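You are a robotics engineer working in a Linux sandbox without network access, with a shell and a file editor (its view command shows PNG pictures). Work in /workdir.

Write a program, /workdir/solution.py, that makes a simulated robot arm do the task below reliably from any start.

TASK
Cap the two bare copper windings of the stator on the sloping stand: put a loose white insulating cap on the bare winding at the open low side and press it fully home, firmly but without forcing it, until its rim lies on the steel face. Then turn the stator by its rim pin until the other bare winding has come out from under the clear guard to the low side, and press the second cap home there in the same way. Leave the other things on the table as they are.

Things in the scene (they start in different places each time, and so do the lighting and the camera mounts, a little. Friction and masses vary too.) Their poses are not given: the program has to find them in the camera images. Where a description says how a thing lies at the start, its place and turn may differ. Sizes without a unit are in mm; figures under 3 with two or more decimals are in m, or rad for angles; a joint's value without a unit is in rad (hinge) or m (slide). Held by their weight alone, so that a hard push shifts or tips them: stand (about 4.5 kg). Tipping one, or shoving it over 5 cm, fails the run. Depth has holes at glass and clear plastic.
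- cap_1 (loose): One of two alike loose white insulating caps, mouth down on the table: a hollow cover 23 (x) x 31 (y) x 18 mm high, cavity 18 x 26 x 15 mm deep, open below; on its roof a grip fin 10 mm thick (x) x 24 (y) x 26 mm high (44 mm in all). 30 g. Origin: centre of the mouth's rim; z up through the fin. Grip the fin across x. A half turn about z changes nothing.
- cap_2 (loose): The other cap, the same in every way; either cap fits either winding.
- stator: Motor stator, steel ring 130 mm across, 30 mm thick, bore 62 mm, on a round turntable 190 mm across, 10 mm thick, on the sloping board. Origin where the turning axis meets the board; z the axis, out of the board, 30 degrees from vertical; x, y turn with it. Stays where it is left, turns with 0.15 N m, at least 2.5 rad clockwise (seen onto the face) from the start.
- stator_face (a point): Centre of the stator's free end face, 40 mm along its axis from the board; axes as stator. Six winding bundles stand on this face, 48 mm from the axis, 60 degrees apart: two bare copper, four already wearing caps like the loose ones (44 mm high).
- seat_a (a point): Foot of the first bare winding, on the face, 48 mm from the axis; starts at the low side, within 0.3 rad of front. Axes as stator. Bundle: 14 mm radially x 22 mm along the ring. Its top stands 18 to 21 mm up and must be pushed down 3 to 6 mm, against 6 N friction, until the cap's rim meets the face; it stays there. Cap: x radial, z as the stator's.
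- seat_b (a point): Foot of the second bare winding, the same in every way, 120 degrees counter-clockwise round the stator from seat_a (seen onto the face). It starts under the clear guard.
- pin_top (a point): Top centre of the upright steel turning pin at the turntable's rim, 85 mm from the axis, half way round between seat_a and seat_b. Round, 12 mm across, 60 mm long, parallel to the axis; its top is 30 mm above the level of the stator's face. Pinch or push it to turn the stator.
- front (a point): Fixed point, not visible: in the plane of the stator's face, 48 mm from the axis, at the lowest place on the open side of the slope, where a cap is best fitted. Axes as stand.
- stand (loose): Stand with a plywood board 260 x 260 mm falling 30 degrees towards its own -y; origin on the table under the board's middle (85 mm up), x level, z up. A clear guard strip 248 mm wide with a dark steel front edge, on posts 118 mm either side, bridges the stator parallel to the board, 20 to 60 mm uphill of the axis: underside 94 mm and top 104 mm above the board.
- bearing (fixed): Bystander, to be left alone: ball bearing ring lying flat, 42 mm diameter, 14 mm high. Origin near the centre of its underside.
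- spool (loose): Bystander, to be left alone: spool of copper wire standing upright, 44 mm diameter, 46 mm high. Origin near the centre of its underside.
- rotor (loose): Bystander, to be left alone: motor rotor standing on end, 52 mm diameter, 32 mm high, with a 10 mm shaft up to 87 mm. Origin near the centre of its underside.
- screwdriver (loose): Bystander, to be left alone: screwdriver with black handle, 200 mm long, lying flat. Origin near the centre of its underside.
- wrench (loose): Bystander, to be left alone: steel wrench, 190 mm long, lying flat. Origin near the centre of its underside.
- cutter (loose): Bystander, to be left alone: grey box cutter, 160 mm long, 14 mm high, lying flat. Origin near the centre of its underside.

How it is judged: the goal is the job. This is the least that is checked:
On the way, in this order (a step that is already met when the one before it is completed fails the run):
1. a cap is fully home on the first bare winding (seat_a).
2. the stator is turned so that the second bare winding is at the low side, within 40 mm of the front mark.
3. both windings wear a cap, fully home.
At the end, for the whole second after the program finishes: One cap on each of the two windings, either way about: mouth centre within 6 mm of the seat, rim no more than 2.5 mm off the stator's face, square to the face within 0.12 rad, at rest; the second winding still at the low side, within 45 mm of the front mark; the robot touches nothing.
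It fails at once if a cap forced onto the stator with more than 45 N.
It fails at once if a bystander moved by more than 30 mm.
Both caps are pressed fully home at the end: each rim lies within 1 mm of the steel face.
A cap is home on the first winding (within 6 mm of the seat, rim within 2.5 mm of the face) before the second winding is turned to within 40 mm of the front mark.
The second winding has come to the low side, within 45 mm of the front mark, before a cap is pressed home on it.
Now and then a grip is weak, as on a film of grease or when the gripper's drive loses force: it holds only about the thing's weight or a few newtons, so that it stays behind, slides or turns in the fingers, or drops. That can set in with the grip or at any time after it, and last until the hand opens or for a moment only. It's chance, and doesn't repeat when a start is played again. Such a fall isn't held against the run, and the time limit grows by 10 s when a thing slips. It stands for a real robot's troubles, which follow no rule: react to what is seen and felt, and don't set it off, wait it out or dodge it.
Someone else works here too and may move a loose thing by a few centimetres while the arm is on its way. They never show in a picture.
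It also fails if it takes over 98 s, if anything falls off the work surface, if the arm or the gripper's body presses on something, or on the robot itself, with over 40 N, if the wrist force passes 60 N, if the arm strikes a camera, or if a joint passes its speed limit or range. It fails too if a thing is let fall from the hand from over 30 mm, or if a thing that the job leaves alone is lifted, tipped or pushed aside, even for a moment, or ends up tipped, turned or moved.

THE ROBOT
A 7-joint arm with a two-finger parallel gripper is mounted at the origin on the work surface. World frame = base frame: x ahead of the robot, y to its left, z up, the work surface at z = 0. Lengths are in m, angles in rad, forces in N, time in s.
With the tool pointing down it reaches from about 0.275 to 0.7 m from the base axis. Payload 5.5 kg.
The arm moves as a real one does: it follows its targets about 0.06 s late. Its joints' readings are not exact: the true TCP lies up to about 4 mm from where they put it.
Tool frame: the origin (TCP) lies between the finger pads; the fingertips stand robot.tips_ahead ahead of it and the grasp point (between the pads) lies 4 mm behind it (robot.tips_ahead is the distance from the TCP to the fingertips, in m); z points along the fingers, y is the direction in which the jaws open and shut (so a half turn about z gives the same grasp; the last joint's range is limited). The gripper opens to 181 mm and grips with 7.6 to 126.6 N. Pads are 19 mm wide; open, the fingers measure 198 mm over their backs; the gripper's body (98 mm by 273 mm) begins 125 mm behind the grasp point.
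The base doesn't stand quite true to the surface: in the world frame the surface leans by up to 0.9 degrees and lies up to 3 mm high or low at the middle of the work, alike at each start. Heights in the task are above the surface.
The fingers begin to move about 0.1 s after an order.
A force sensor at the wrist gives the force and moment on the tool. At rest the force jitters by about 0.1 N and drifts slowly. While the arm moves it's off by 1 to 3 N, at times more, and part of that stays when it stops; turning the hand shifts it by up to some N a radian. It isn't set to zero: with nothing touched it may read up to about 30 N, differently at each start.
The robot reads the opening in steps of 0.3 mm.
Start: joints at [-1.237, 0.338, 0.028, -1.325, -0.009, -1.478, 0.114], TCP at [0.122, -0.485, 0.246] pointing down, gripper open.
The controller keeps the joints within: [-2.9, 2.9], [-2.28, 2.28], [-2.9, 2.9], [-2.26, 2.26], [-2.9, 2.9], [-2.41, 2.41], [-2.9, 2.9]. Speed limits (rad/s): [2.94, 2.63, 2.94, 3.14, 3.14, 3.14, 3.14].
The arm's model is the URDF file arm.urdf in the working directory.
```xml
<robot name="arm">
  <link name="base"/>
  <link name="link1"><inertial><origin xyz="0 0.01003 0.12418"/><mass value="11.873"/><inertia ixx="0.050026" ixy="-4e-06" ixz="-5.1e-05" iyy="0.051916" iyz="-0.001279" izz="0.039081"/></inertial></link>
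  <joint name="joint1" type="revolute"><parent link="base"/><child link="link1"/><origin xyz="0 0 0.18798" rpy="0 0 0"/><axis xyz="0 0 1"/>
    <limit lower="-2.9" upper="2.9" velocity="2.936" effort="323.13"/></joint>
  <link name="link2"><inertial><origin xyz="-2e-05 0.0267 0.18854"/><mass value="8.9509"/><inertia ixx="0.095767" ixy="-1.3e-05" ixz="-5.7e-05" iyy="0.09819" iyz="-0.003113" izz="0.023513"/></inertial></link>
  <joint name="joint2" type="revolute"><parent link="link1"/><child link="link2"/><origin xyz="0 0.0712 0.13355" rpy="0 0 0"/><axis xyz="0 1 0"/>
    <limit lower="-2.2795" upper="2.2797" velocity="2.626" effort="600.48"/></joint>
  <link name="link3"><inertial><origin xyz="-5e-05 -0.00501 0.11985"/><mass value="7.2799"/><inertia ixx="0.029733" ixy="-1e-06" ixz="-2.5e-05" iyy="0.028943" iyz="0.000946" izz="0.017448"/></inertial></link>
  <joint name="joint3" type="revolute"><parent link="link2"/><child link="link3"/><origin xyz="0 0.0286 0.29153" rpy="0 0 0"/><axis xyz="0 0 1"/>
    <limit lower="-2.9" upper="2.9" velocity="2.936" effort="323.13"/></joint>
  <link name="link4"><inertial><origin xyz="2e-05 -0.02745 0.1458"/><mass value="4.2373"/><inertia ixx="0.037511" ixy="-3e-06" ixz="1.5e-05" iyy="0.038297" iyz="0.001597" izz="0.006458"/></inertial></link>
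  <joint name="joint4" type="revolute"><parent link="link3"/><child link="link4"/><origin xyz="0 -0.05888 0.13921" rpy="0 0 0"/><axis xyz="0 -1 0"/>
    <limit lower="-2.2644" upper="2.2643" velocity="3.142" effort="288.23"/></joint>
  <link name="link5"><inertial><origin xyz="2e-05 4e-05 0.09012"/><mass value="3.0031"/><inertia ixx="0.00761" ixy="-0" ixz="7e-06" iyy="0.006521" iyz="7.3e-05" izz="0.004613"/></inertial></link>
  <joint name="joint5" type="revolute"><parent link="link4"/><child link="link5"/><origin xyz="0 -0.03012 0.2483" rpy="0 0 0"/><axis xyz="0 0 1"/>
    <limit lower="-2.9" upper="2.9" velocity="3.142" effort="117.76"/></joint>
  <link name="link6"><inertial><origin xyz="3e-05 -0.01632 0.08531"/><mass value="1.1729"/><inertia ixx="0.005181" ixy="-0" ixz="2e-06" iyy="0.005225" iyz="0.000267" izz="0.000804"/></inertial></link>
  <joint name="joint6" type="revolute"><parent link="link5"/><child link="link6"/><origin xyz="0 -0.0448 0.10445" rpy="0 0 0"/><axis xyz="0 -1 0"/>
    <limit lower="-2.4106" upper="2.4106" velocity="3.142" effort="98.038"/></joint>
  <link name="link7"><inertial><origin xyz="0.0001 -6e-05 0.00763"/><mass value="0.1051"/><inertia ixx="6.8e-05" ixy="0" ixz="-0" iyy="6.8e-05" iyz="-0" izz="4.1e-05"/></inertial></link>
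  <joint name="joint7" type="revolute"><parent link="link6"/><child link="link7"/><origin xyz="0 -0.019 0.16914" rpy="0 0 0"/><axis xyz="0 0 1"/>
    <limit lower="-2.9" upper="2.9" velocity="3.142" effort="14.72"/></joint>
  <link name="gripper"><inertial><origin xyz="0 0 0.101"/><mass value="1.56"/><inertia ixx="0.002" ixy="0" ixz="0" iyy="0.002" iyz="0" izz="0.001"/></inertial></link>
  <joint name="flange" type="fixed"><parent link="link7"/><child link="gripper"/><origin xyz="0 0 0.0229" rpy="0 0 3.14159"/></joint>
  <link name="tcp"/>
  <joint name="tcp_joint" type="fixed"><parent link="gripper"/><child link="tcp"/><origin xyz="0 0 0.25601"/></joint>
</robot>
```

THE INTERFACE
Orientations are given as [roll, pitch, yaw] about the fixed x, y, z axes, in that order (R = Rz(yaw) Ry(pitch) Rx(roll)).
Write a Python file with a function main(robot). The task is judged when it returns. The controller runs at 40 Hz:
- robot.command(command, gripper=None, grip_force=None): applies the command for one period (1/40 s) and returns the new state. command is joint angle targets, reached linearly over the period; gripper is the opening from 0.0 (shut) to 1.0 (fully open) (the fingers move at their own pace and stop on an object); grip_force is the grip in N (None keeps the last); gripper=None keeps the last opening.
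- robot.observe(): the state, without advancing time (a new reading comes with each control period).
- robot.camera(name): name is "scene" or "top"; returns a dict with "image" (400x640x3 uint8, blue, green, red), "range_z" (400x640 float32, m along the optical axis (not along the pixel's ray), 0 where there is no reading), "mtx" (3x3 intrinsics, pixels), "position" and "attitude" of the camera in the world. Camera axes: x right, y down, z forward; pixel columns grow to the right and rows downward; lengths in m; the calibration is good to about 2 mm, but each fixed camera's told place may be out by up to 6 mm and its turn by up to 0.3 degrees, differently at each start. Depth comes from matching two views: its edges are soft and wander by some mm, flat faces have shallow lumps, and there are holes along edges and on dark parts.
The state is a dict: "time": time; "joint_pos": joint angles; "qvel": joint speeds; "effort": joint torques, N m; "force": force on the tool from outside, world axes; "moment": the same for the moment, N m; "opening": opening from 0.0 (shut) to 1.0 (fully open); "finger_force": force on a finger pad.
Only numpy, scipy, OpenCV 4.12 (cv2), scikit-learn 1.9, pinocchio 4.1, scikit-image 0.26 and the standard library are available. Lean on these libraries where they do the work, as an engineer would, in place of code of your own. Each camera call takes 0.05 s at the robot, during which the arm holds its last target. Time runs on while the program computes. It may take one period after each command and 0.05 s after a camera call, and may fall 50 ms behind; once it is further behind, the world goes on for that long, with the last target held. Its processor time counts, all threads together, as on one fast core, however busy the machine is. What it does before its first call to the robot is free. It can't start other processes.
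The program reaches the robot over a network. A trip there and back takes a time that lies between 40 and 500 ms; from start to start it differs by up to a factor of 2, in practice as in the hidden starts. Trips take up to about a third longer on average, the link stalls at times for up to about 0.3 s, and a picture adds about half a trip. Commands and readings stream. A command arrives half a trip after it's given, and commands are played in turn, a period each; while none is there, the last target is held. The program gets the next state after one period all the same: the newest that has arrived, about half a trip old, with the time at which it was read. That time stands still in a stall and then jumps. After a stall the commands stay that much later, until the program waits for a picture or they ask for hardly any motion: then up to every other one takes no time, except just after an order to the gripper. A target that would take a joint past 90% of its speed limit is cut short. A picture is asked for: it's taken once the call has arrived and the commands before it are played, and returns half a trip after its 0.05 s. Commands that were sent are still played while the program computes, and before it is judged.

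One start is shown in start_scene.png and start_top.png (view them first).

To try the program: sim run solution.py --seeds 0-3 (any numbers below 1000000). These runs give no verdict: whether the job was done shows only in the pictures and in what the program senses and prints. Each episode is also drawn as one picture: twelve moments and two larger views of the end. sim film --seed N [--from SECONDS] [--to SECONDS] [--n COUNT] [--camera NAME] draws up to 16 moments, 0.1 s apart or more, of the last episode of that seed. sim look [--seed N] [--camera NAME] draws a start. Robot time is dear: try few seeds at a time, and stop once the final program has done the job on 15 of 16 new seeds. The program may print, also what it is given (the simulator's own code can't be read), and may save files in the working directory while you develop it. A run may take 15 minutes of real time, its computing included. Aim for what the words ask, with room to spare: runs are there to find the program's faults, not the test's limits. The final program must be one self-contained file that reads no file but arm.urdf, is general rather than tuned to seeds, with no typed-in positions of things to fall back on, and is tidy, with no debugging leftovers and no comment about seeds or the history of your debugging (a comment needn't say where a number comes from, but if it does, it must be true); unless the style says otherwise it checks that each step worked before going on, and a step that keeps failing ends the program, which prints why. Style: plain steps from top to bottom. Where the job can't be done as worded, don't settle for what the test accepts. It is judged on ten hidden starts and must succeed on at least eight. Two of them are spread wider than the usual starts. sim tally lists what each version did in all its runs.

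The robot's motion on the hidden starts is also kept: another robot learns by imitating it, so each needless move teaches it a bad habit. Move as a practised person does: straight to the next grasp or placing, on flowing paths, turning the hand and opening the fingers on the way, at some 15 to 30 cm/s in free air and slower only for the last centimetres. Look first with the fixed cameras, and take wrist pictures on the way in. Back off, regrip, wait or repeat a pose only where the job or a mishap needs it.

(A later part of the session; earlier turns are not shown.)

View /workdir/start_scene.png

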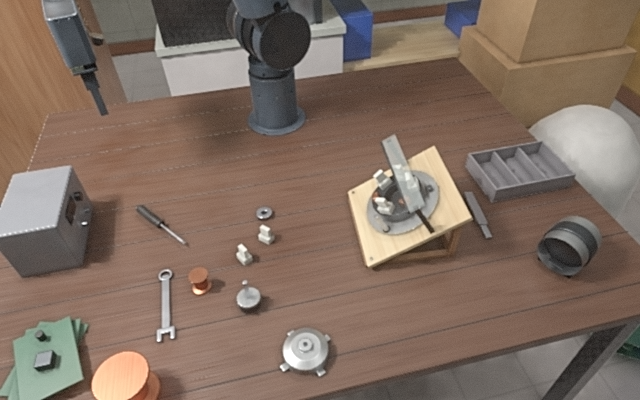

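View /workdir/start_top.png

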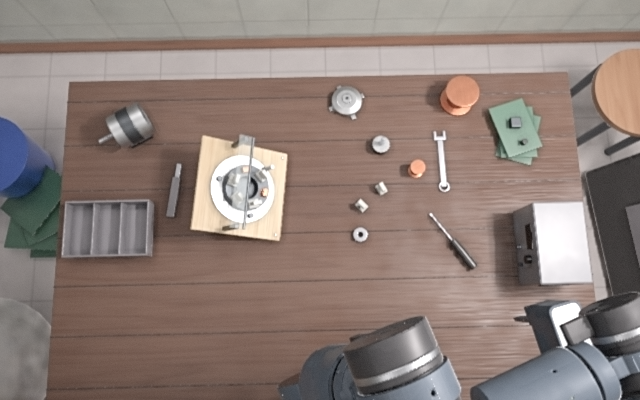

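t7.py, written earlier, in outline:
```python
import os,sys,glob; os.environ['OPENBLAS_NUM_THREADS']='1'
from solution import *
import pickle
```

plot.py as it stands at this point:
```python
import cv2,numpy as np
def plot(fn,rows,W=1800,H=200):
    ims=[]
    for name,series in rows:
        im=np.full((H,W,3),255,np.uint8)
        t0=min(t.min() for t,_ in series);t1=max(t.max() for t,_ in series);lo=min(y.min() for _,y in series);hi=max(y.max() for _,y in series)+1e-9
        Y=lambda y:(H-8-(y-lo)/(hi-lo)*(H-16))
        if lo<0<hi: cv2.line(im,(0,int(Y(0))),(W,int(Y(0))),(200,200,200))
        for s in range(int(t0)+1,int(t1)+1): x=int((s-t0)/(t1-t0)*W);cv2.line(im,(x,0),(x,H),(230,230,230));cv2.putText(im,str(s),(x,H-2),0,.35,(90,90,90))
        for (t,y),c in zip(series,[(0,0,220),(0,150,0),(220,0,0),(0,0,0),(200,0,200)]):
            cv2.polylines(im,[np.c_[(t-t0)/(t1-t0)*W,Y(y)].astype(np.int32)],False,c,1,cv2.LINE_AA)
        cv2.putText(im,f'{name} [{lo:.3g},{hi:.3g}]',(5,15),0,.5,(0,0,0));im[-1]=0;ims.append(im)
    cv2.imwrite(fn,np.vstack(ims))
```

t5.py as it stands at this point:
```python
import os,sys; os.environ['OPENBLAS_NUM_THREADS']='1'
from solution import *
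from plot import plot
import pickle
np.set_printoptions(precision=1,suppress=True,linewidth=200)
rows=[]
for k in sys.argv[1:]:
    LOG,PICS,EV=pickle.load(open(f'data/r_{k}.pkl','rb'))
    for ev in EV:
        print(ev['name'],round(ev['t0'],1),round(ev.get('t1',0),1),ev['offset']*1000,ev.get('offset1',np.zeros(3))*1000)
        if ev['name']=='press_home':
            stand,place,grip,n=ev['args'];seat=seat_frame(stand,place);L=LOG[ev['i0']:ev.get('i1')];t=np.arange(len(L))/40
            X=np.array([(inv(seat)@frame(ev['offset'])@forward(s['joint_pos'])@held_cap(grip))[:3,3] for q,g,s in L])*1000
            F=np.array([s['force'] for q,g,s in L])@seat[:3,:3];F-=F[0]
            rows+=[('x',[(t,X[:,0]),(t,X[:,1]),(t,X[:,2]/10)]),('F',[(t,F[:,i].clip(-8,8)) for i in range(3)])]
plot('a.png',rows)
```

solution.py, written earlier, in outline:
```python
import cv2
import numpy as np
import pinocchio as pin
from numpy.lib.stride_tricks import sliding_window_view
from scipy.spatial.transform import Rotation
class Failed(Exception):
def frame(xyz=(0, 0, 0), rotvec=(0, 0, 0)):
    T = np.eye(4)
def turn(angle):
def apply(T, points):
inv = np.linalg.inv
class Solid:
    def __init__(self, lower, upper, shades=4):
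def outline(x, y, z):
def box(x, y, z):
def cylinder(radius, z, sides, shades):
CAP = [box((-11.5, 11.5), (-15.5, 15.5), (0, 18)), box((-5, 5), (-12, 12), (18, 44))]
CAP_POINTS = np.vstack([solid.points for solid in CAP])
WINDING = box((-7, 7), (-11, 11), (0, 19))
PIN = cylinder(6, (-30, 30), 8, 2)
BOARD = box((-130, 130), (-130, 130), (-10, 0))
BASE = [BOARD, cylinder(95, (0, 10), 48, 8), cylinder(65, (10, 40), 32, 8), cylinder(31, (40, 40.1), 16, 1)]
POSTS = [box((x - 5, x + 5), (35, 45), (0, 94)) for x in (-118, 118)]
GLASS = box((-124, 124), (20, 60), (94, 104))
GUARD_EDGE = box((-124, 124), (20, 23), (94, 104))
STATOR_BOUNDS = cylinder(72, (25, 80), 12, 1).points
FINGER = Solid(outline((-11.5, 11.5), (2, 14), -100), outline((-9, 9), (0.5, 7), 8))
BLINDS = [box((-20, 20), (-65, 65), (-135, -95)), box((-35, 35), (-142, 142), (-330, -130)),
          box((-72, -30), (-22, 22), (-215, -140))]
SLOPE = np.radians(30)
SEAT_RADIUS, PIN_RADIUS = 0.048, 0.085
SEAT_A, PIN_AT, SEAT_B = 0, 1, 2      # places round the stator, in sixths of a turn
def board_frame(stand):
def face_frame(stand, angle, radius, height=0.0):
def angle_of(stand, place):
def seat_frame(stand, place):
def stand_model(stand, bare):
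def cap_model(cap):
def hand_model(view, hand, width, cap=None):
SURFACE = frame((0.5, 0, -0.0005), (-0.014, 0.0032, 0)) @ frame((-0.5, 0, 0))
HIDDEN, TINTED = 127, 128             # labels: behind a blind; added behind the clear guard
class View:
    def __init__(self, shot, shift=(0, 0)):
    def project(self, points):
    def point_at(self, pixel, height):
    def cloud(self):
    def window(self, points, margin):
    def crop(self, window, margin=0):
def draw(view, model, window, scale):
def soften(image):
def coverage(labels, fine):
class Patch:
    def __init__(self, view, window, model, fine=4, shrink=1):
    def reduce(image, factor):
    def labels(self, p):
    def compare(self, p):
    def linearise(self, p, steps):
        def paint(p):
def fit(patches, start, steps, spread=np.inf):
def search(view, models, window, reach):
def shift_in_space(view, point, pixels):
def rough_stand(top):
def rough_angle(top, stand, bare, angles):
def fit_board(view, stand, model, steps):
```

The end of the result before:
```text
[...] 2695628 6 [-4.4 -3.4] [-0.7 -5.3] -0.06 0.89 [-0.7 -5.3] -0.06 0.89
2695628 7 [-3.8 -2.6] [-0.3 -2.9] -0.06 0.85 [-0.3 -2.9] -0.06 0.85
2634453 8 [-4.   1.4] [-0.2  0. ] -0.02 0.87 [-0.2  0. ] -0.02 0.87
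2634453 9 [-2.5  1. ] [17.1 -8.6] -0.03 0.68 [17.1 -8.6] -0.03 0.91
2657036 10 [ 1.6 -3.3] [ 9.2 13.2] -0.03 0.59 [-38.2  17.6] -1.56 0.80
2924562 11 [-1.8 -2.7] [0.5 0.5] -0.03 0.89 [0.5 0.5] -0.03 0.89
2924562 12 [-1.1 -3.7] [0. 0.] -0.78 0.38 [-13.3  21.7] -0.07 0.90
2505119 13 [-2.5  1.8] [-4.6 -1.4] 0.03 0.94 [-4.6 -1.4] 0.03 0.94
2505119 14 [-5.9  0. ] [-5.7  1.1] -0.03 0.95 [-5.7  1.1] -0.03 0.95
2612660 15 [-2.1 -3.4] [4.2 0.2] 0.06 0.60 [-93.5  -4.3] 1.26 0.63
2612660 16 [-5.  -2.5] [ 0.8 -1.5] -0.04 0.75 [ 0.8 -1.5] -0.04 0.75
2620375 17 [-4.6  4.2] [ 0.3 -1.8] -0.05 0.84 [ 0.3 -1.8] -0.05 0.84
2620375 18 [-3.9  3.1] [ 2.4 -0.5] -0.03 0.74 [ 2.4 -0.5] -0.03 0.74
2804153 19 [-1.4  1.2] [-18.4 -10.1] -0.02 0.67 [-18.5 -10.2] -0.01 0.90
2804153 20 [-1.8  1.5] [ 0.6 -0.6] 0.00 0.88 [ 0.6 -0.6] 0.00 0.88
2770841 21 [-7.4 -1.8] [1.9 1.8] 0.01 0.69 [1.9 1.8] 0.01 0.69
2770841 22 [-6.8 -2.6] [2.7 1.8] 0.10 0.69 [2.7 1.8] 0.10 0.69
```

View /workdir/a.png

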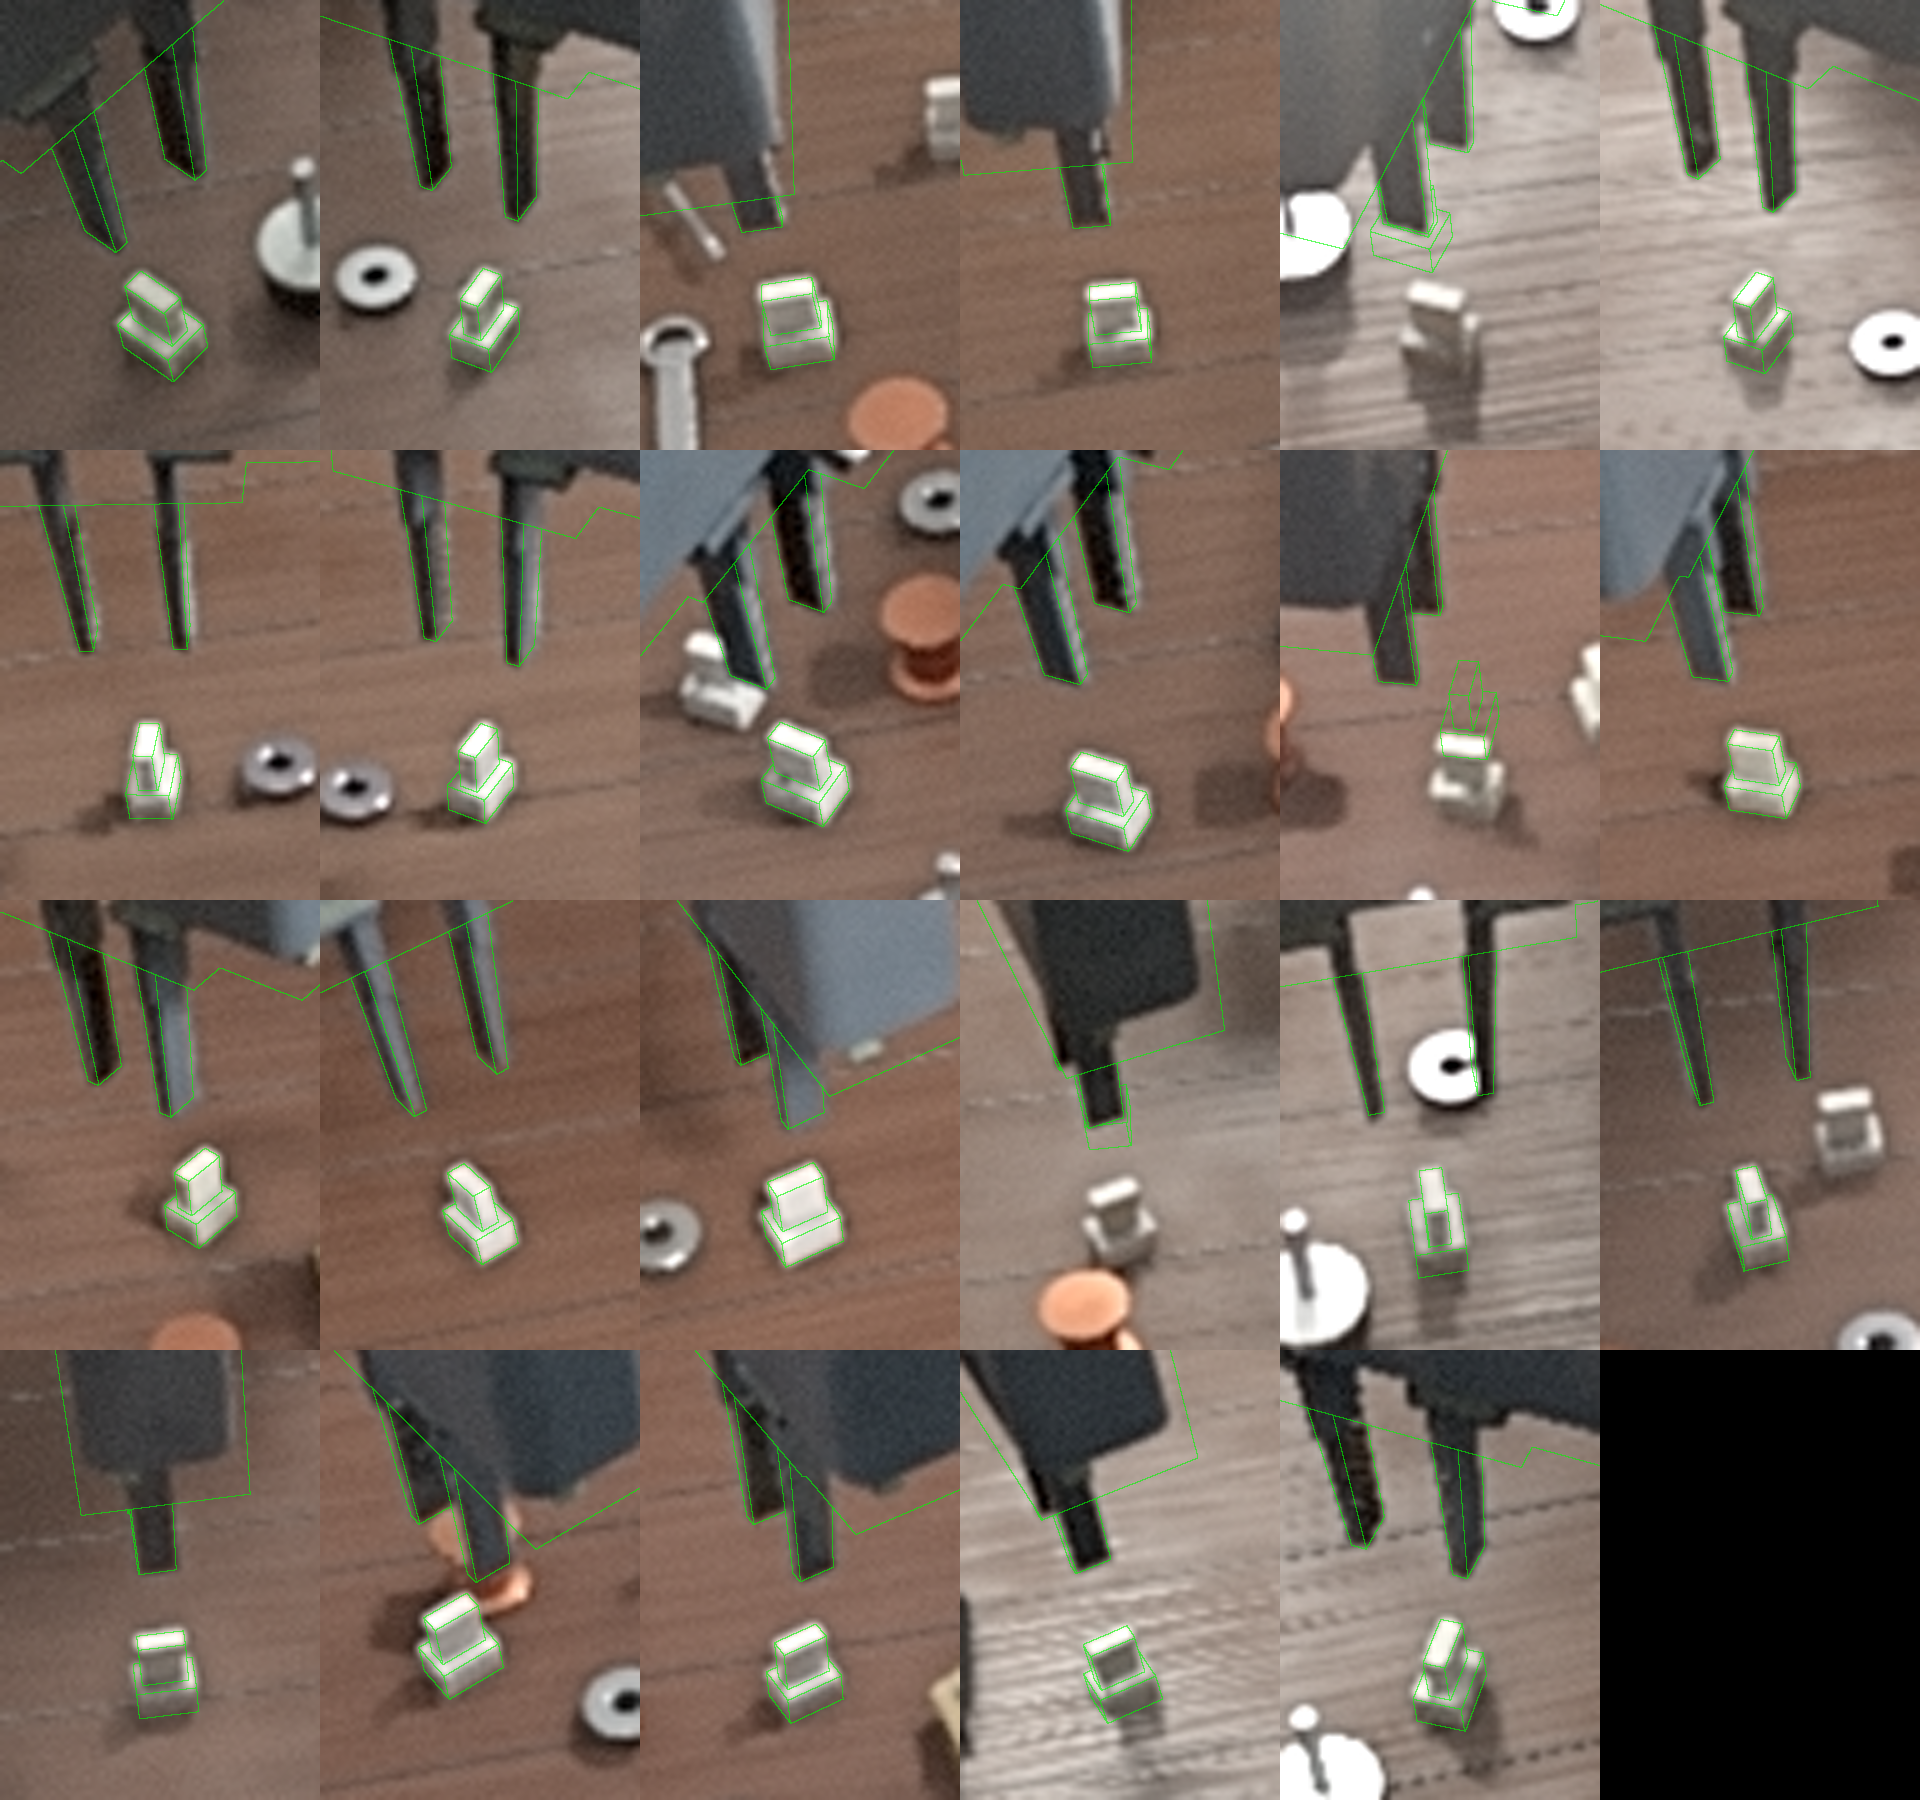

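```bash
cd /workdir; cat > t8.py <<'E'
from t7 import *
ims=[]
for f in sorted(glob.glob('data/r_*.pkl'),key=os.path.getmtime)[-12:]:
    LOG,PICS,EV=pickle.load(open(f,'rb'))
    for j,e in enumerate(EV):
        if e['name']!='look_at_held_cap': continue
        stand,grip=e['ret'];bare=e['args'][1]
        P=PICS[e['p0']:e['p0']+2];views=[View(c,e['shifts'][n]) for n,c,st,i in P]
        hand=frame(e['offset1'])@forward(P[1][2]['joint_pos']);seat=seat_frame(stand,bare[0]);cap0=hand@held_cap(grip)
        dq=(forward(P[1][2]['joint_pos'])-forward(P[0][2]['joint_pos']))[:3,3]@seat[:3,:3]
        h0=frame(np.r_[e['offset1'][:2],0])@forward(P[1][2]['joint_pos'])
        def model(view,p):
            m=frame(p[:3])@h0; return stand_model(stand,bare)+hand_model(view,m,FIN,m@held_cap(p[3:]))
        b=apply(hand,box((-18,18),(-14,14),(-35,36)).points);out=[]
        for vs in ([views[0]],[views[1]],views):
            p,sc=fit([Patch(v,v.window(b,4),model,fine=6) for v in vs],[0,0,0,grip[0],.034,0],(.001,.001,0,.001,0,0),(.004,.004,1,.004,1,1))
            out.append(((frame(p[:3])@h0@held_cap(p[3:]))-cap0)[:3,3]@seat[:3,:3]*1000)
        print(f[7:-4],len(ims),'scene',out[0],'top',out[1],'both',out[2],'moved',dq*1000,np.round(EV[j+1].get('truth',0),1))
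        ims.append(np.vstack([overlay(v,stand_model(stand,bare)+hand_model(v,hand,FIN,cap0),(*(v.project(hand[:3,3]).astype(int)-20),40,40),8) for v in views]))
ims=ims[-18:]
cv2.imwrite('a.png',np.vstack([np.hstack(ims[i:i+6]) for i in range(0,len(ims),6)]))
E
python t8.py
```

View /workdir/a.png

```text
2656217 0 scene [0.6 4.1 0.9] top [-0.4  0.   1. ] both [ 0.  -0.1  0.9] moved [-0.  0. -0.] [1.8 0.7]
2656217 1 scene [ 0.3 -3.6 -1.1] top [ 0.   0.6 -0.6] both [ 0.7  0.1 -0.7] moved [-0.1  0.1 -0. ] [2.1 1.7]
2663209 2 scene [ 1.  -1.4 -0.4] top [-0.7  0.1 -1.5] both [ 0.2  0.1 -0.9] moved [-0.  -0.3 -0.2] [0.7 1. ]
2663209 3 scene [ 1.1 -1.  -0.9] top [-0.2  0.5 -1.7] both [ 0.3  0.2 -1.4] moved [-0.1  0.1 -0. ] [0.4 2.4]
2823884 4 scene [ 1.  -0.8 -1. ] top [-1.  -1.6 -2. ] both [ 0.6 -0.7 -1.1] moved [-0.1  0.1 -0. ] 0
2823884 5 scene [ 1.6 -1.9 -1.7] top [-0.2  0.4 -2.7] both [ 0.8 -0.1 -2.1] moved [-0.1  0.  -0. ] 0
2695628 6 scene [ 0.6 -0.1  0.6] top [-0.7 -0.7  0.3] both [ 0.  -0.1  0.5] moved [ 0.1 -0.2 -0.1] 0
2695628 7 scene [0.5 0.8 0.8] top [-0.6 -0.3  0.5] both [0.1 0.5 0.8] moved [ 0.  -0.1 -0.1] 0
2634453 8 scene [ 1.2 -1.7 -1.4] top [ 0.5  0.7 -1.8] both [ 0.8  0.1 -1.7] moved [-0.  -0.6 -0.4] 0
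2634453 9 scene [ 1.5 -1.  -1.5] top [ 0.3  0.4 -2.1] both [ 0.8 -0.  -1.9] moved [-0.1  0.1 -0. ] 0
2924562 10 scene [ 0.5 -1.1 -0.7] top [ 0.4 -0.8 -0.6] both [ 0.3 -0.9 -0.7] moved [-0.1  0.  -0. ] 0
2505119 11 scene [ 1.  -2.4 -2. ] top [ 0.6 -0.2 -1.7] both [ 0.5 -1.2 -1.9] moved [-0.1  0.  -0. ] 0
2505119 12 scene [-0.5  2.4  2.4] top [-1.3 -1.   2.6] both [-0.4  1.3  2.5] moved [-0.1  0.  -0. ] 0
2505119 13 scene [ 0.1 -0.5  0.2] top [ 0.3 -0.3  0.7] both [ 0.  -0.3  0.4] moved [0.1 0.5 0.4] 0
2505119 14 scene [ 0.1 -0.2  0. ] top [ 0.1 -0.5  0.3] both [ 0.1 -0.2  0.2] moved [0.4 0.5 0.4] 0
2612660 15 scene [ 0.3 -0.6 -0.3] top [-0.7  1.2 -1.1] both [ 0.4  0.6 -0.4] moved [-0.1  0.1 -0. ] 0
2612660 16 scene [ 0.4 -1.4 -0.7] top [-0.1  0.5 -1.2] both [ 0.2  0.3 -0.9] moved [-0.1  0.1 -0. ] 0
2620375 17 scene [ 0.7 -0.6 -0.6] top [-0.4  0.4 -1.2] both [ 0.2  0.1 -0.8] moved [ 0.  -0.2 -0.1] 0
2620375 18 scene [ 0.3 -0.3 -0.7] top [-0.4  0.3 -1.1] both [ 0.1  0.  -0.8] moved [-0.1  0.  -0. ] 0
2804153 19 scene [-0.   2.2  2.3] top [-1.  -0.8  1.8] both [-0.2  0.5  2.2] moved [0.  0.1 0. ] 0
2804153 20 scene [0.1 0.  1.2] top [-0.6 -0.8  0.9] both [-0.  -0.2  1.2] moved [0.  0.1 0. ] 0
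2770841 21 scene [ 0.8 -0.6 -1.3] top [ 0.8  1.4 -1. ] both [ 0.6 -0.1 -1.3] moved [-0.1  0.  -0. ] 0
2770841 22 scene [ 1.1 -1.1 -1.6] top [ 1.2  1.5 -1.6] both [ 0.9 -0.8 -1.6] moved [ 0.1 -0.7 -0.4] 0
```

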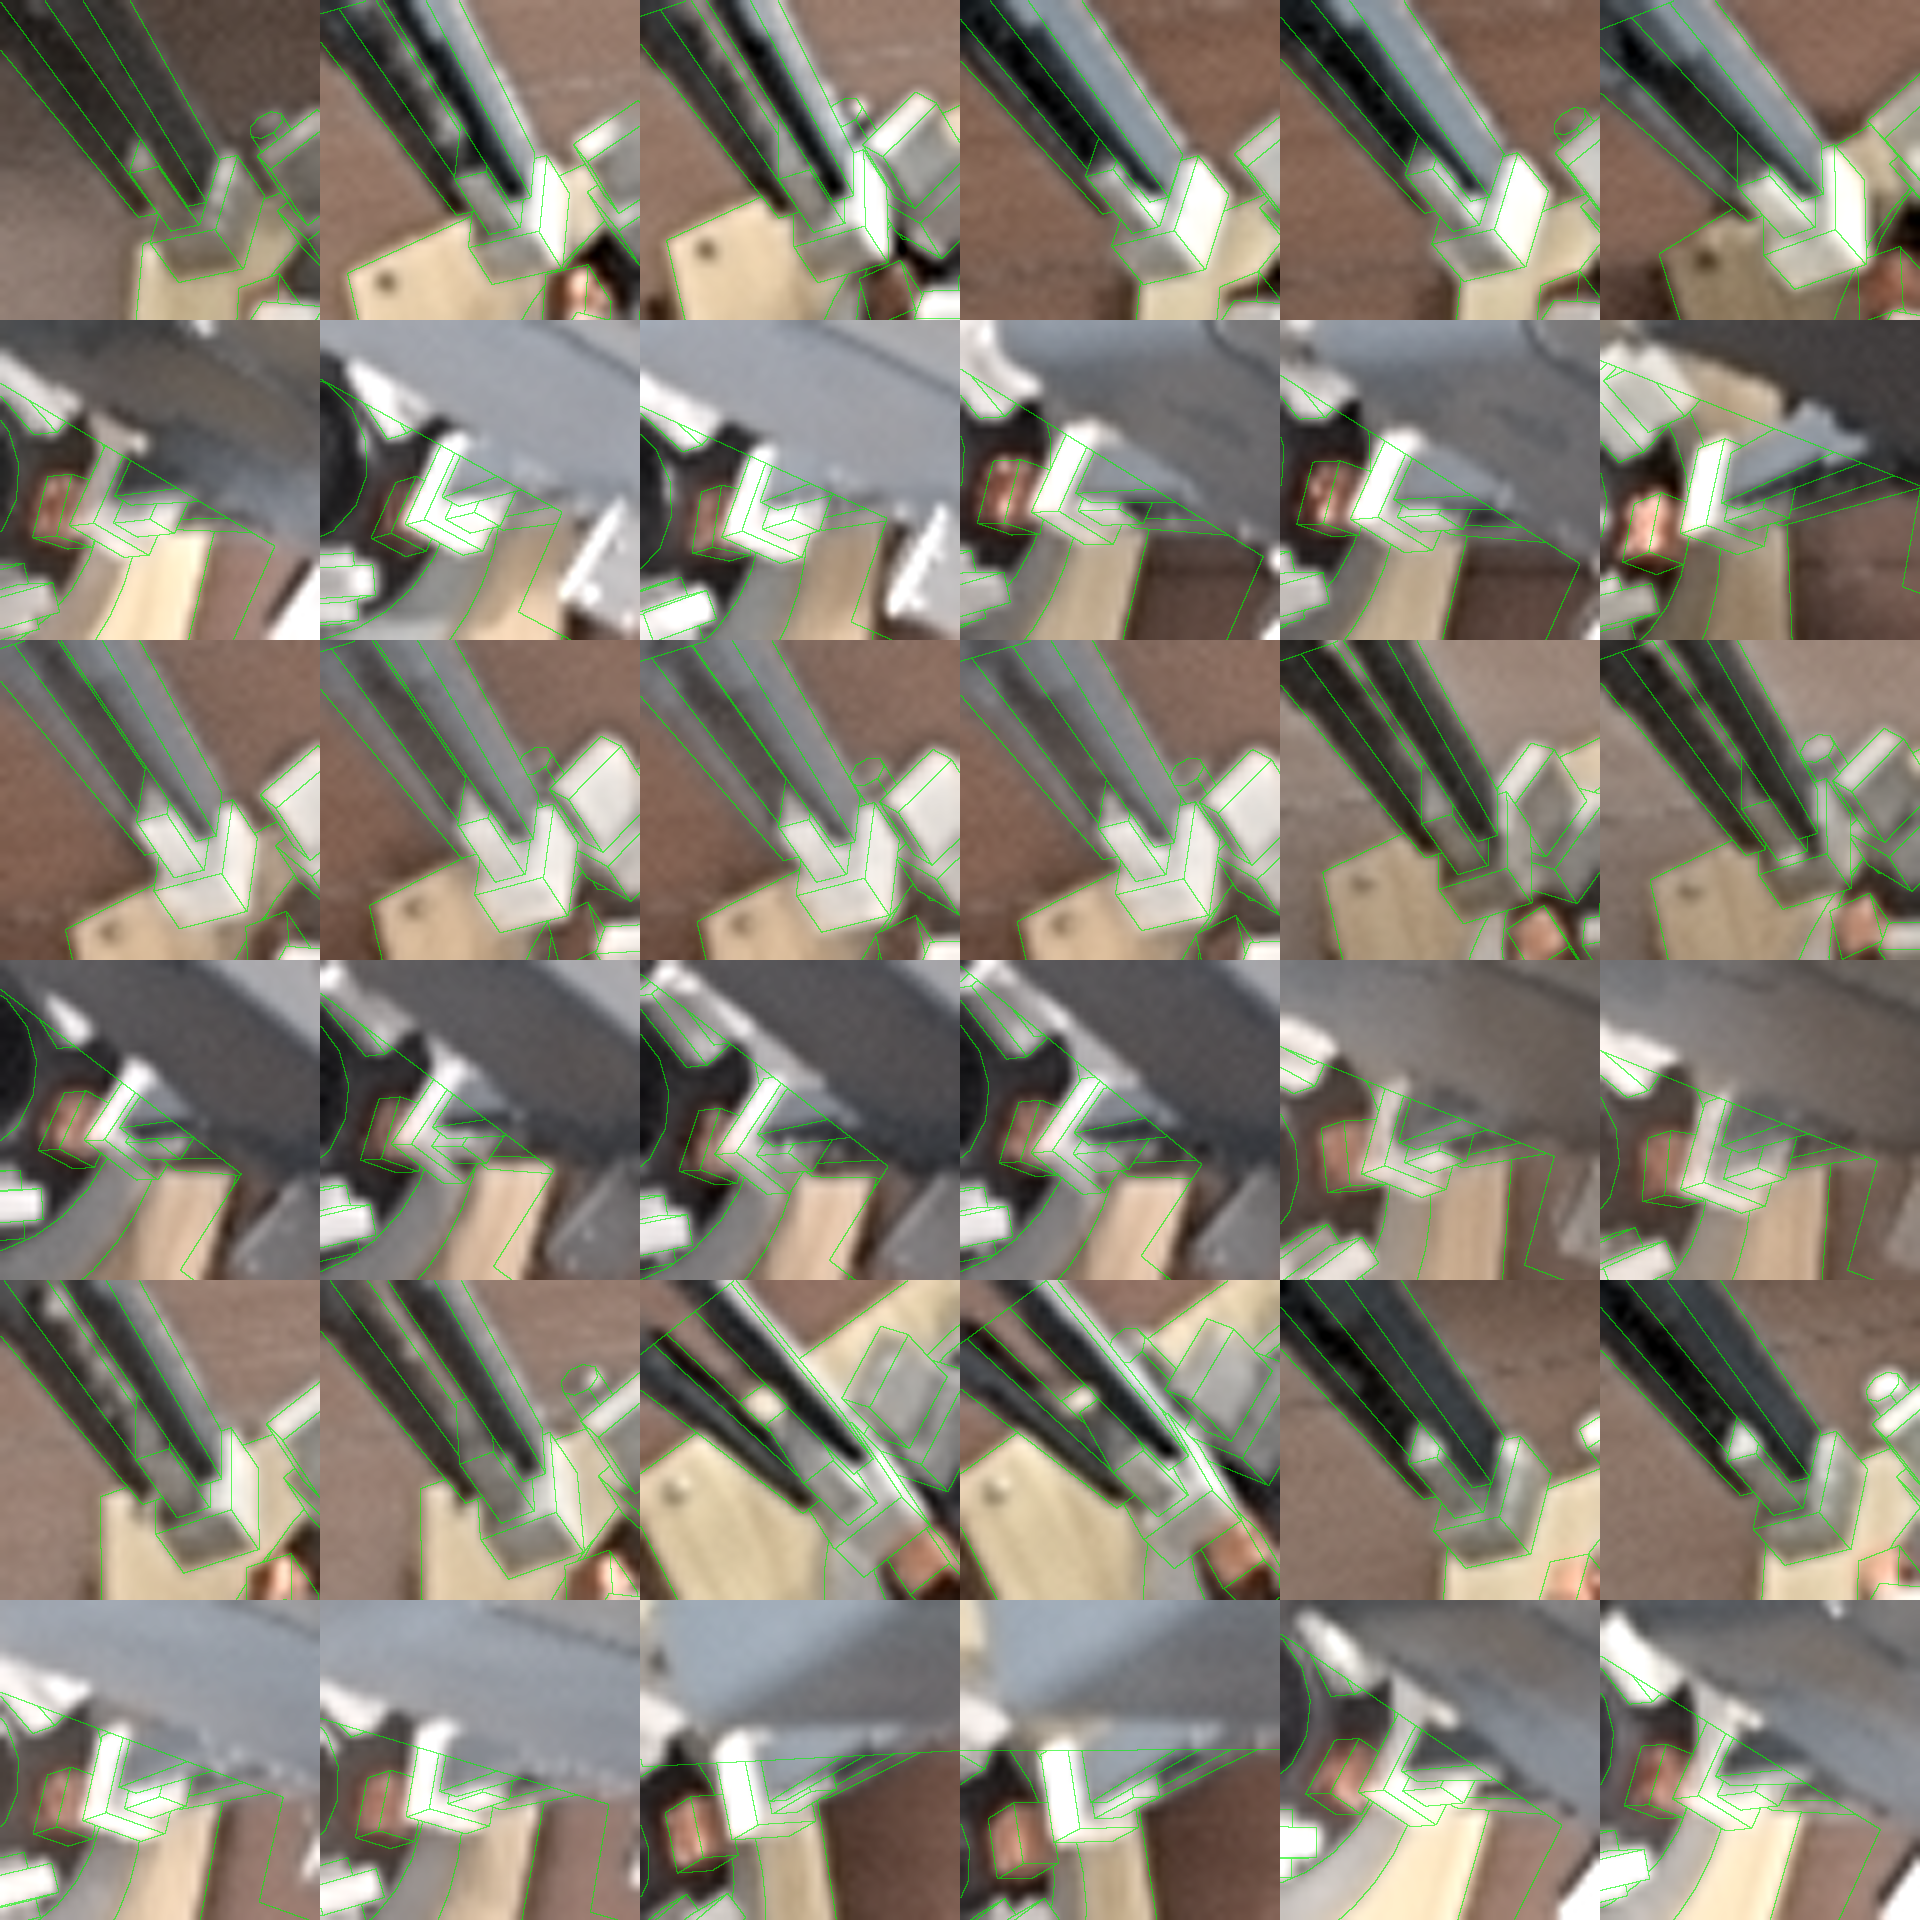

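```bash
cd /workdir; cat > t5.py <<'E'
import os,sys,glob; os.environ['OPENBLAS_NUM_THREADS']='1'
from solution import *
from plot import plot
import pickle
np.set_printoptions(precision=1,suppress=True,linewidth=200)
for f in sorted(glob.glob('data/r_*.pkl'),key=os.path.getmtime)[-int(sys.argv[1]):]:
    LOG,PICS,EV=pickle.load(open(f,'rb'))
    for ev in EV:
        if ev['name']=='press_home':
            stand,place,grip,n=ev['args'];seat=seat_frame(stand,place);L=LOG[ev['i0']:ev.get('i1')+14]
            X=np.array([(inv(seat)@frame(ev['offset'])@forward(s['joint_pos'])@held_cap(grip))[:3,3] for q,g,s in L])*1000-np.r_[n,0]*1000
            F=np.array([s['force'] for q,g,s in L])@seat[:3,:3];F-=F[np.argmax(X[:,2]<28)]
            Q=np.array([q for q,g,s in L]);
            at=lambda h:np.argmax(X[:,2]<h)
            print(f[7:-4],ev.get('ret'),*[X[at(h),:2] for h in (49,36,30,25,20,15)],'F',F[at(12)],F[at(7)],'dq',(Q[-20]-Q[0])[[0,1,3,4,5,6]]*1000)
E
python t5.py 12
```

```text
2656217 True [ 2.6 -0.3] [ 2.4 -1.8] [ 0.2 -1.2] [-0.7  0.7] [-0.3  0.3] [-0.  0.] F [-0.9 -0.  -0.2] [-0.9 -0.5 -0.5] dq [  41.3  -33.6 -186.8   38.5  212.4  -43.7]
2656217 True [2.2 0.3] [ 2.9 -1.3] [ 1.2 -2.1] [0.1 0.1] [-0.7  0.8] [-0.5  0.5] F [-0.7 -1.   0.1] [-0.4 -0.3  0.6] dq [  37.9  -11.1 -154.4   35.   178.2 -186.9]
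2663209 True [-1.1  0.3] [ 0.8 -0.5] [0.1 0.4] [0.1 0.1] [0. 0.] [-0.  0.] F [-0.1  1.1 -0.3] [ 0.1  1.1 -0. ] dq [  41.5   28.4  -95.1   29.8  140.7 -236.7]
2663209 True [-1.4  2.1] [ 1.  -0.9] [ 1.6 -2.2] [-0.3  0.4] [-1.  1.] [-0.4  0.3] F [-0.3 -0.2  0. ] [ 0.6 -0.  -0.3] dq [  42.5   21.1 -107.2   30.8  149.  -137.2]
2823884 True [-0.4 -0.9] [ 0.6 -1. ] [-0.7  0.7] [-0.2  0.2] [0. 0.] [-0.  0.] F [ 0.4 -0.2 -0.8] [ 0.6 -0.3 -0.5] dq [  47.2   31.6  -88.1   32.4  143.4 -229.8]
2823884 True [-3.1  1.5] [ 1.1 -1.3] [ 0.5 -0.2] [-0.8  0.7] [-0.2  0.2] [-0.  0.] F [ 0.1 -0.1 -0.8] [ 0.  -0.2 -0.4] dq [  41.6   28.   -92.5   31.7  139.8 -232.3]
2695628 True [-1.4  1.2] [ 1.5 -1.4] [-1.5  1.5] [-0.5  0.4] [-0.1  0.1] [-0.1  0.1] F [ 0.7  0.7 -0.6] [ 0.6  0.5 -1. ] dq [ 37.6  65.7 -30.9  25.7  85.2 -28.8]
2695628 True [-0.8  0.4] [ 0.2 -0.3] [0.1 0.2] [0.1 0. ] [0. 0.] [0. 0.] F [-0.6  1.   0.1] [-0.4  0.9 -0.3] dq [  46.2   40.1  -69.6   24.9  127.9 -218.8]
2634453 True [-0.8  2.9] [ 0.7 -0.9] [ 0.3 -0.2] [-0.6  0.7] [-0.3  0.4] [-0.  0.] F [-0.9  0.6 -1. ] [ 0.4  0.1 -0.1] dq [  44.3   23.8 -105.2   33.1  143.7 -233.7]
2634453 True [0.5 0.2] [ 1.1 -1.3] [ 0.4 -0.5] [-0.6  0.7] [-0.4  0.5] [-0.   0.1] F [-0.1 -0.   1. ] [0.1 0.1 0.4] dq [  43.     9.4 -125.8   43.4  168.1 -243.4]
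2924562 True [0.2 2.3] [ 0.4 -0.2] [-0.5  1.3] [ 0.1 -0. ] [ 0.2 -0.1] [0. 0.] F [-0.1 -1.2  0.7] [-0.6 -1.1  0.2] dq [ 42.8  46.1 -68.2   3.2  85.7 -14.8]
2505119 True [0.1 1.6] [-0.3  0. ] [-0.1 -0.1] [-0.1  0. ] [ 0. -0.] [0. 0.] F [-0.  -0.6  0.3] [0.4 0.1 0.4] dq [  50.4   74.1  -33.8   32.7   97.6 -173.6]
2505119 False [0.6 1.6] [ 1.9 -1.8] [ 0.6 -3.2] [-0.7  1. ] [-1.3  3. ] [-0.4  0.9] F [-1.   1.1  0.2] [-1.   1.1  0.2] dq [  24.6   55.5    4.1   10.5   26.8 -299.6]
2505119 False [-2.8  6.3] [0.1 3.5] [1.5 1.5] [0.7 0.6] [0.2 0.2] [0.2 0.3] F [ 0.2  0.8 -0.3] [ 0.2  0.8 -0.3] dq [  41.1   36.2  -38.    11.    83.9 -277.8]
2505119 True [-0.3  6.4] [0.8 4. ] [-0.1  1.8] [0.1 0.8] [0.1 0.2] [0.  0.1] F [0.7 0.5 0.6] [0.4 1.2 0.7] dq [  60.2   36.4  -76.5   25.   139.9 -314.6]
2612660 True [-0.  -0.8] [ 1.5 -2.3] [ 0.8 -1. ] [-0.8  0.9] [-0.4  0.5] [-0.  0.] F [ 0.9 -0.1  0. ] [ 0.4 -0.2 -0.4] dq [  42.1   23.9  -99.7   38.5  150.2 -438.4]
2612660 True [-0.1 -1.1] [ 1.  -1.1] [-0.6  0.7] [-0.5  0.5] [-0.1  0.1] [-0.  0.] F [-0.8  0.7 -0.1] [ 0.2  1.  -0.8] dq [  53.5   37.3  -92.4   34.7  154.9 -224.8]
2620375 True [0.9 0.8] [ 1.8 -1.5] [-1.4  1. ] [-1.1  0.7] [-0.2  0.1] [-0.1  0. ] F [ 0.4 -0.7 -0.3] [ 0.1 -0.8  0.2] dq [  41.    10.2 -111.    17.1  147.5  -26. ]
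2620375 True [0.7 3.3] [ 1.6 -0.9] [-1.5  1.1] [-1.   0.7] [-0.2  0.1] [-0.1  0. ] F [-0.5 -0.2 -0.8] [-0.1 -0.3  0. ] dq [  39.7   11.  -110.3   17.2  139.7   -9.7]
2804153 True [-0.4  2.6] [-1.6  0.4] [-0.6  0.3] [-0.2  0.1] [-0.1  0.1] [-0.1  0. ] F [-0.1 -0.5  0.5] [-0.2 -0.2  0.2] dq [  29.9  -31.6 -190.5  -11.7  151.6  -49.8]
2804153 True [-0.6  2.9] [-1.7  0.1] [0.4 0.6] [ 0.6 -0.6] [-0.1  0.1] [-0. -0.] F [-0.  -0.6  0. ] [0.1 0.4 0.1] dq [  35.6   -2.3 -133.1  -14.8  110.8  -20.5]
2770841 True [0.4 1.3] [ 0.2 -0.8] [-1.5  0.9] [-0.5  0.4] [-0.   0.1] [-0.1  0. ] F [-0.5  0.6 -0.6] [-0.6 -0.5 -0.1] dq [  53.9   11.7 -116.4   29.   168.1  -14.1]
2770841 True [0.5 1.7] [ 0.8 -1. ] [-1.   1.1] [-0.6  0.6] [-0.1  0.1] [-0.  0.] F [ 0.8 -0.4  0.7] [ 0.9 -0.7  1.2] dq [  45.6    5.7 -127.5   37.8  172.9 -206.4]
```

```bash
cd /workdir; cat > t9.py <<'E'
from t7 import *
from plot import plot
rows=[]
for k,idx in (('2505119',1),('2663209',1),('2620375',0),('2612660',0)):
    LOG,PICS,EV=pickle.load(open(f'data/r_{k}.pkl','rb'))
    ev=[e for e in EV if e['name']=='press_home'][idx]
    i=np.arange(ev['i0']-60,ev['i0']+75);Q=np.array([l[0] for l in LOG]);M=np.array([l[2]['joint_pos'] for l in LOG]);T=np.array([l[2]['time'] for l in LOG]);E=np.array([l[2]['effort'] for l in LOG])
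    j=np.arange(ev['i0']+12,ev['i0']+60)
    d=min(range(3,16),key=lambda d:np.abs(M[j,5]-Q[j-d,5]).sum());print(d)
    for a in (1,3):
        rows.append((f'{k} j{a+1} cmd/meas',[(T[i],(Q[i-d,a]-Q[ev['i0']-1,a]).clip(-.06,.06)*1000),(T[i],(M[i,a]-Q[ev['i0']-1,a]).clip(-.06,.06)*1000),(T[i],(E[i,a]-E[ev['i0'],a])*2)]))
plot('a.png',rows,H=240)
E
python t9.py
```

View /workdir/a.png

```text
7
9
6
6
```

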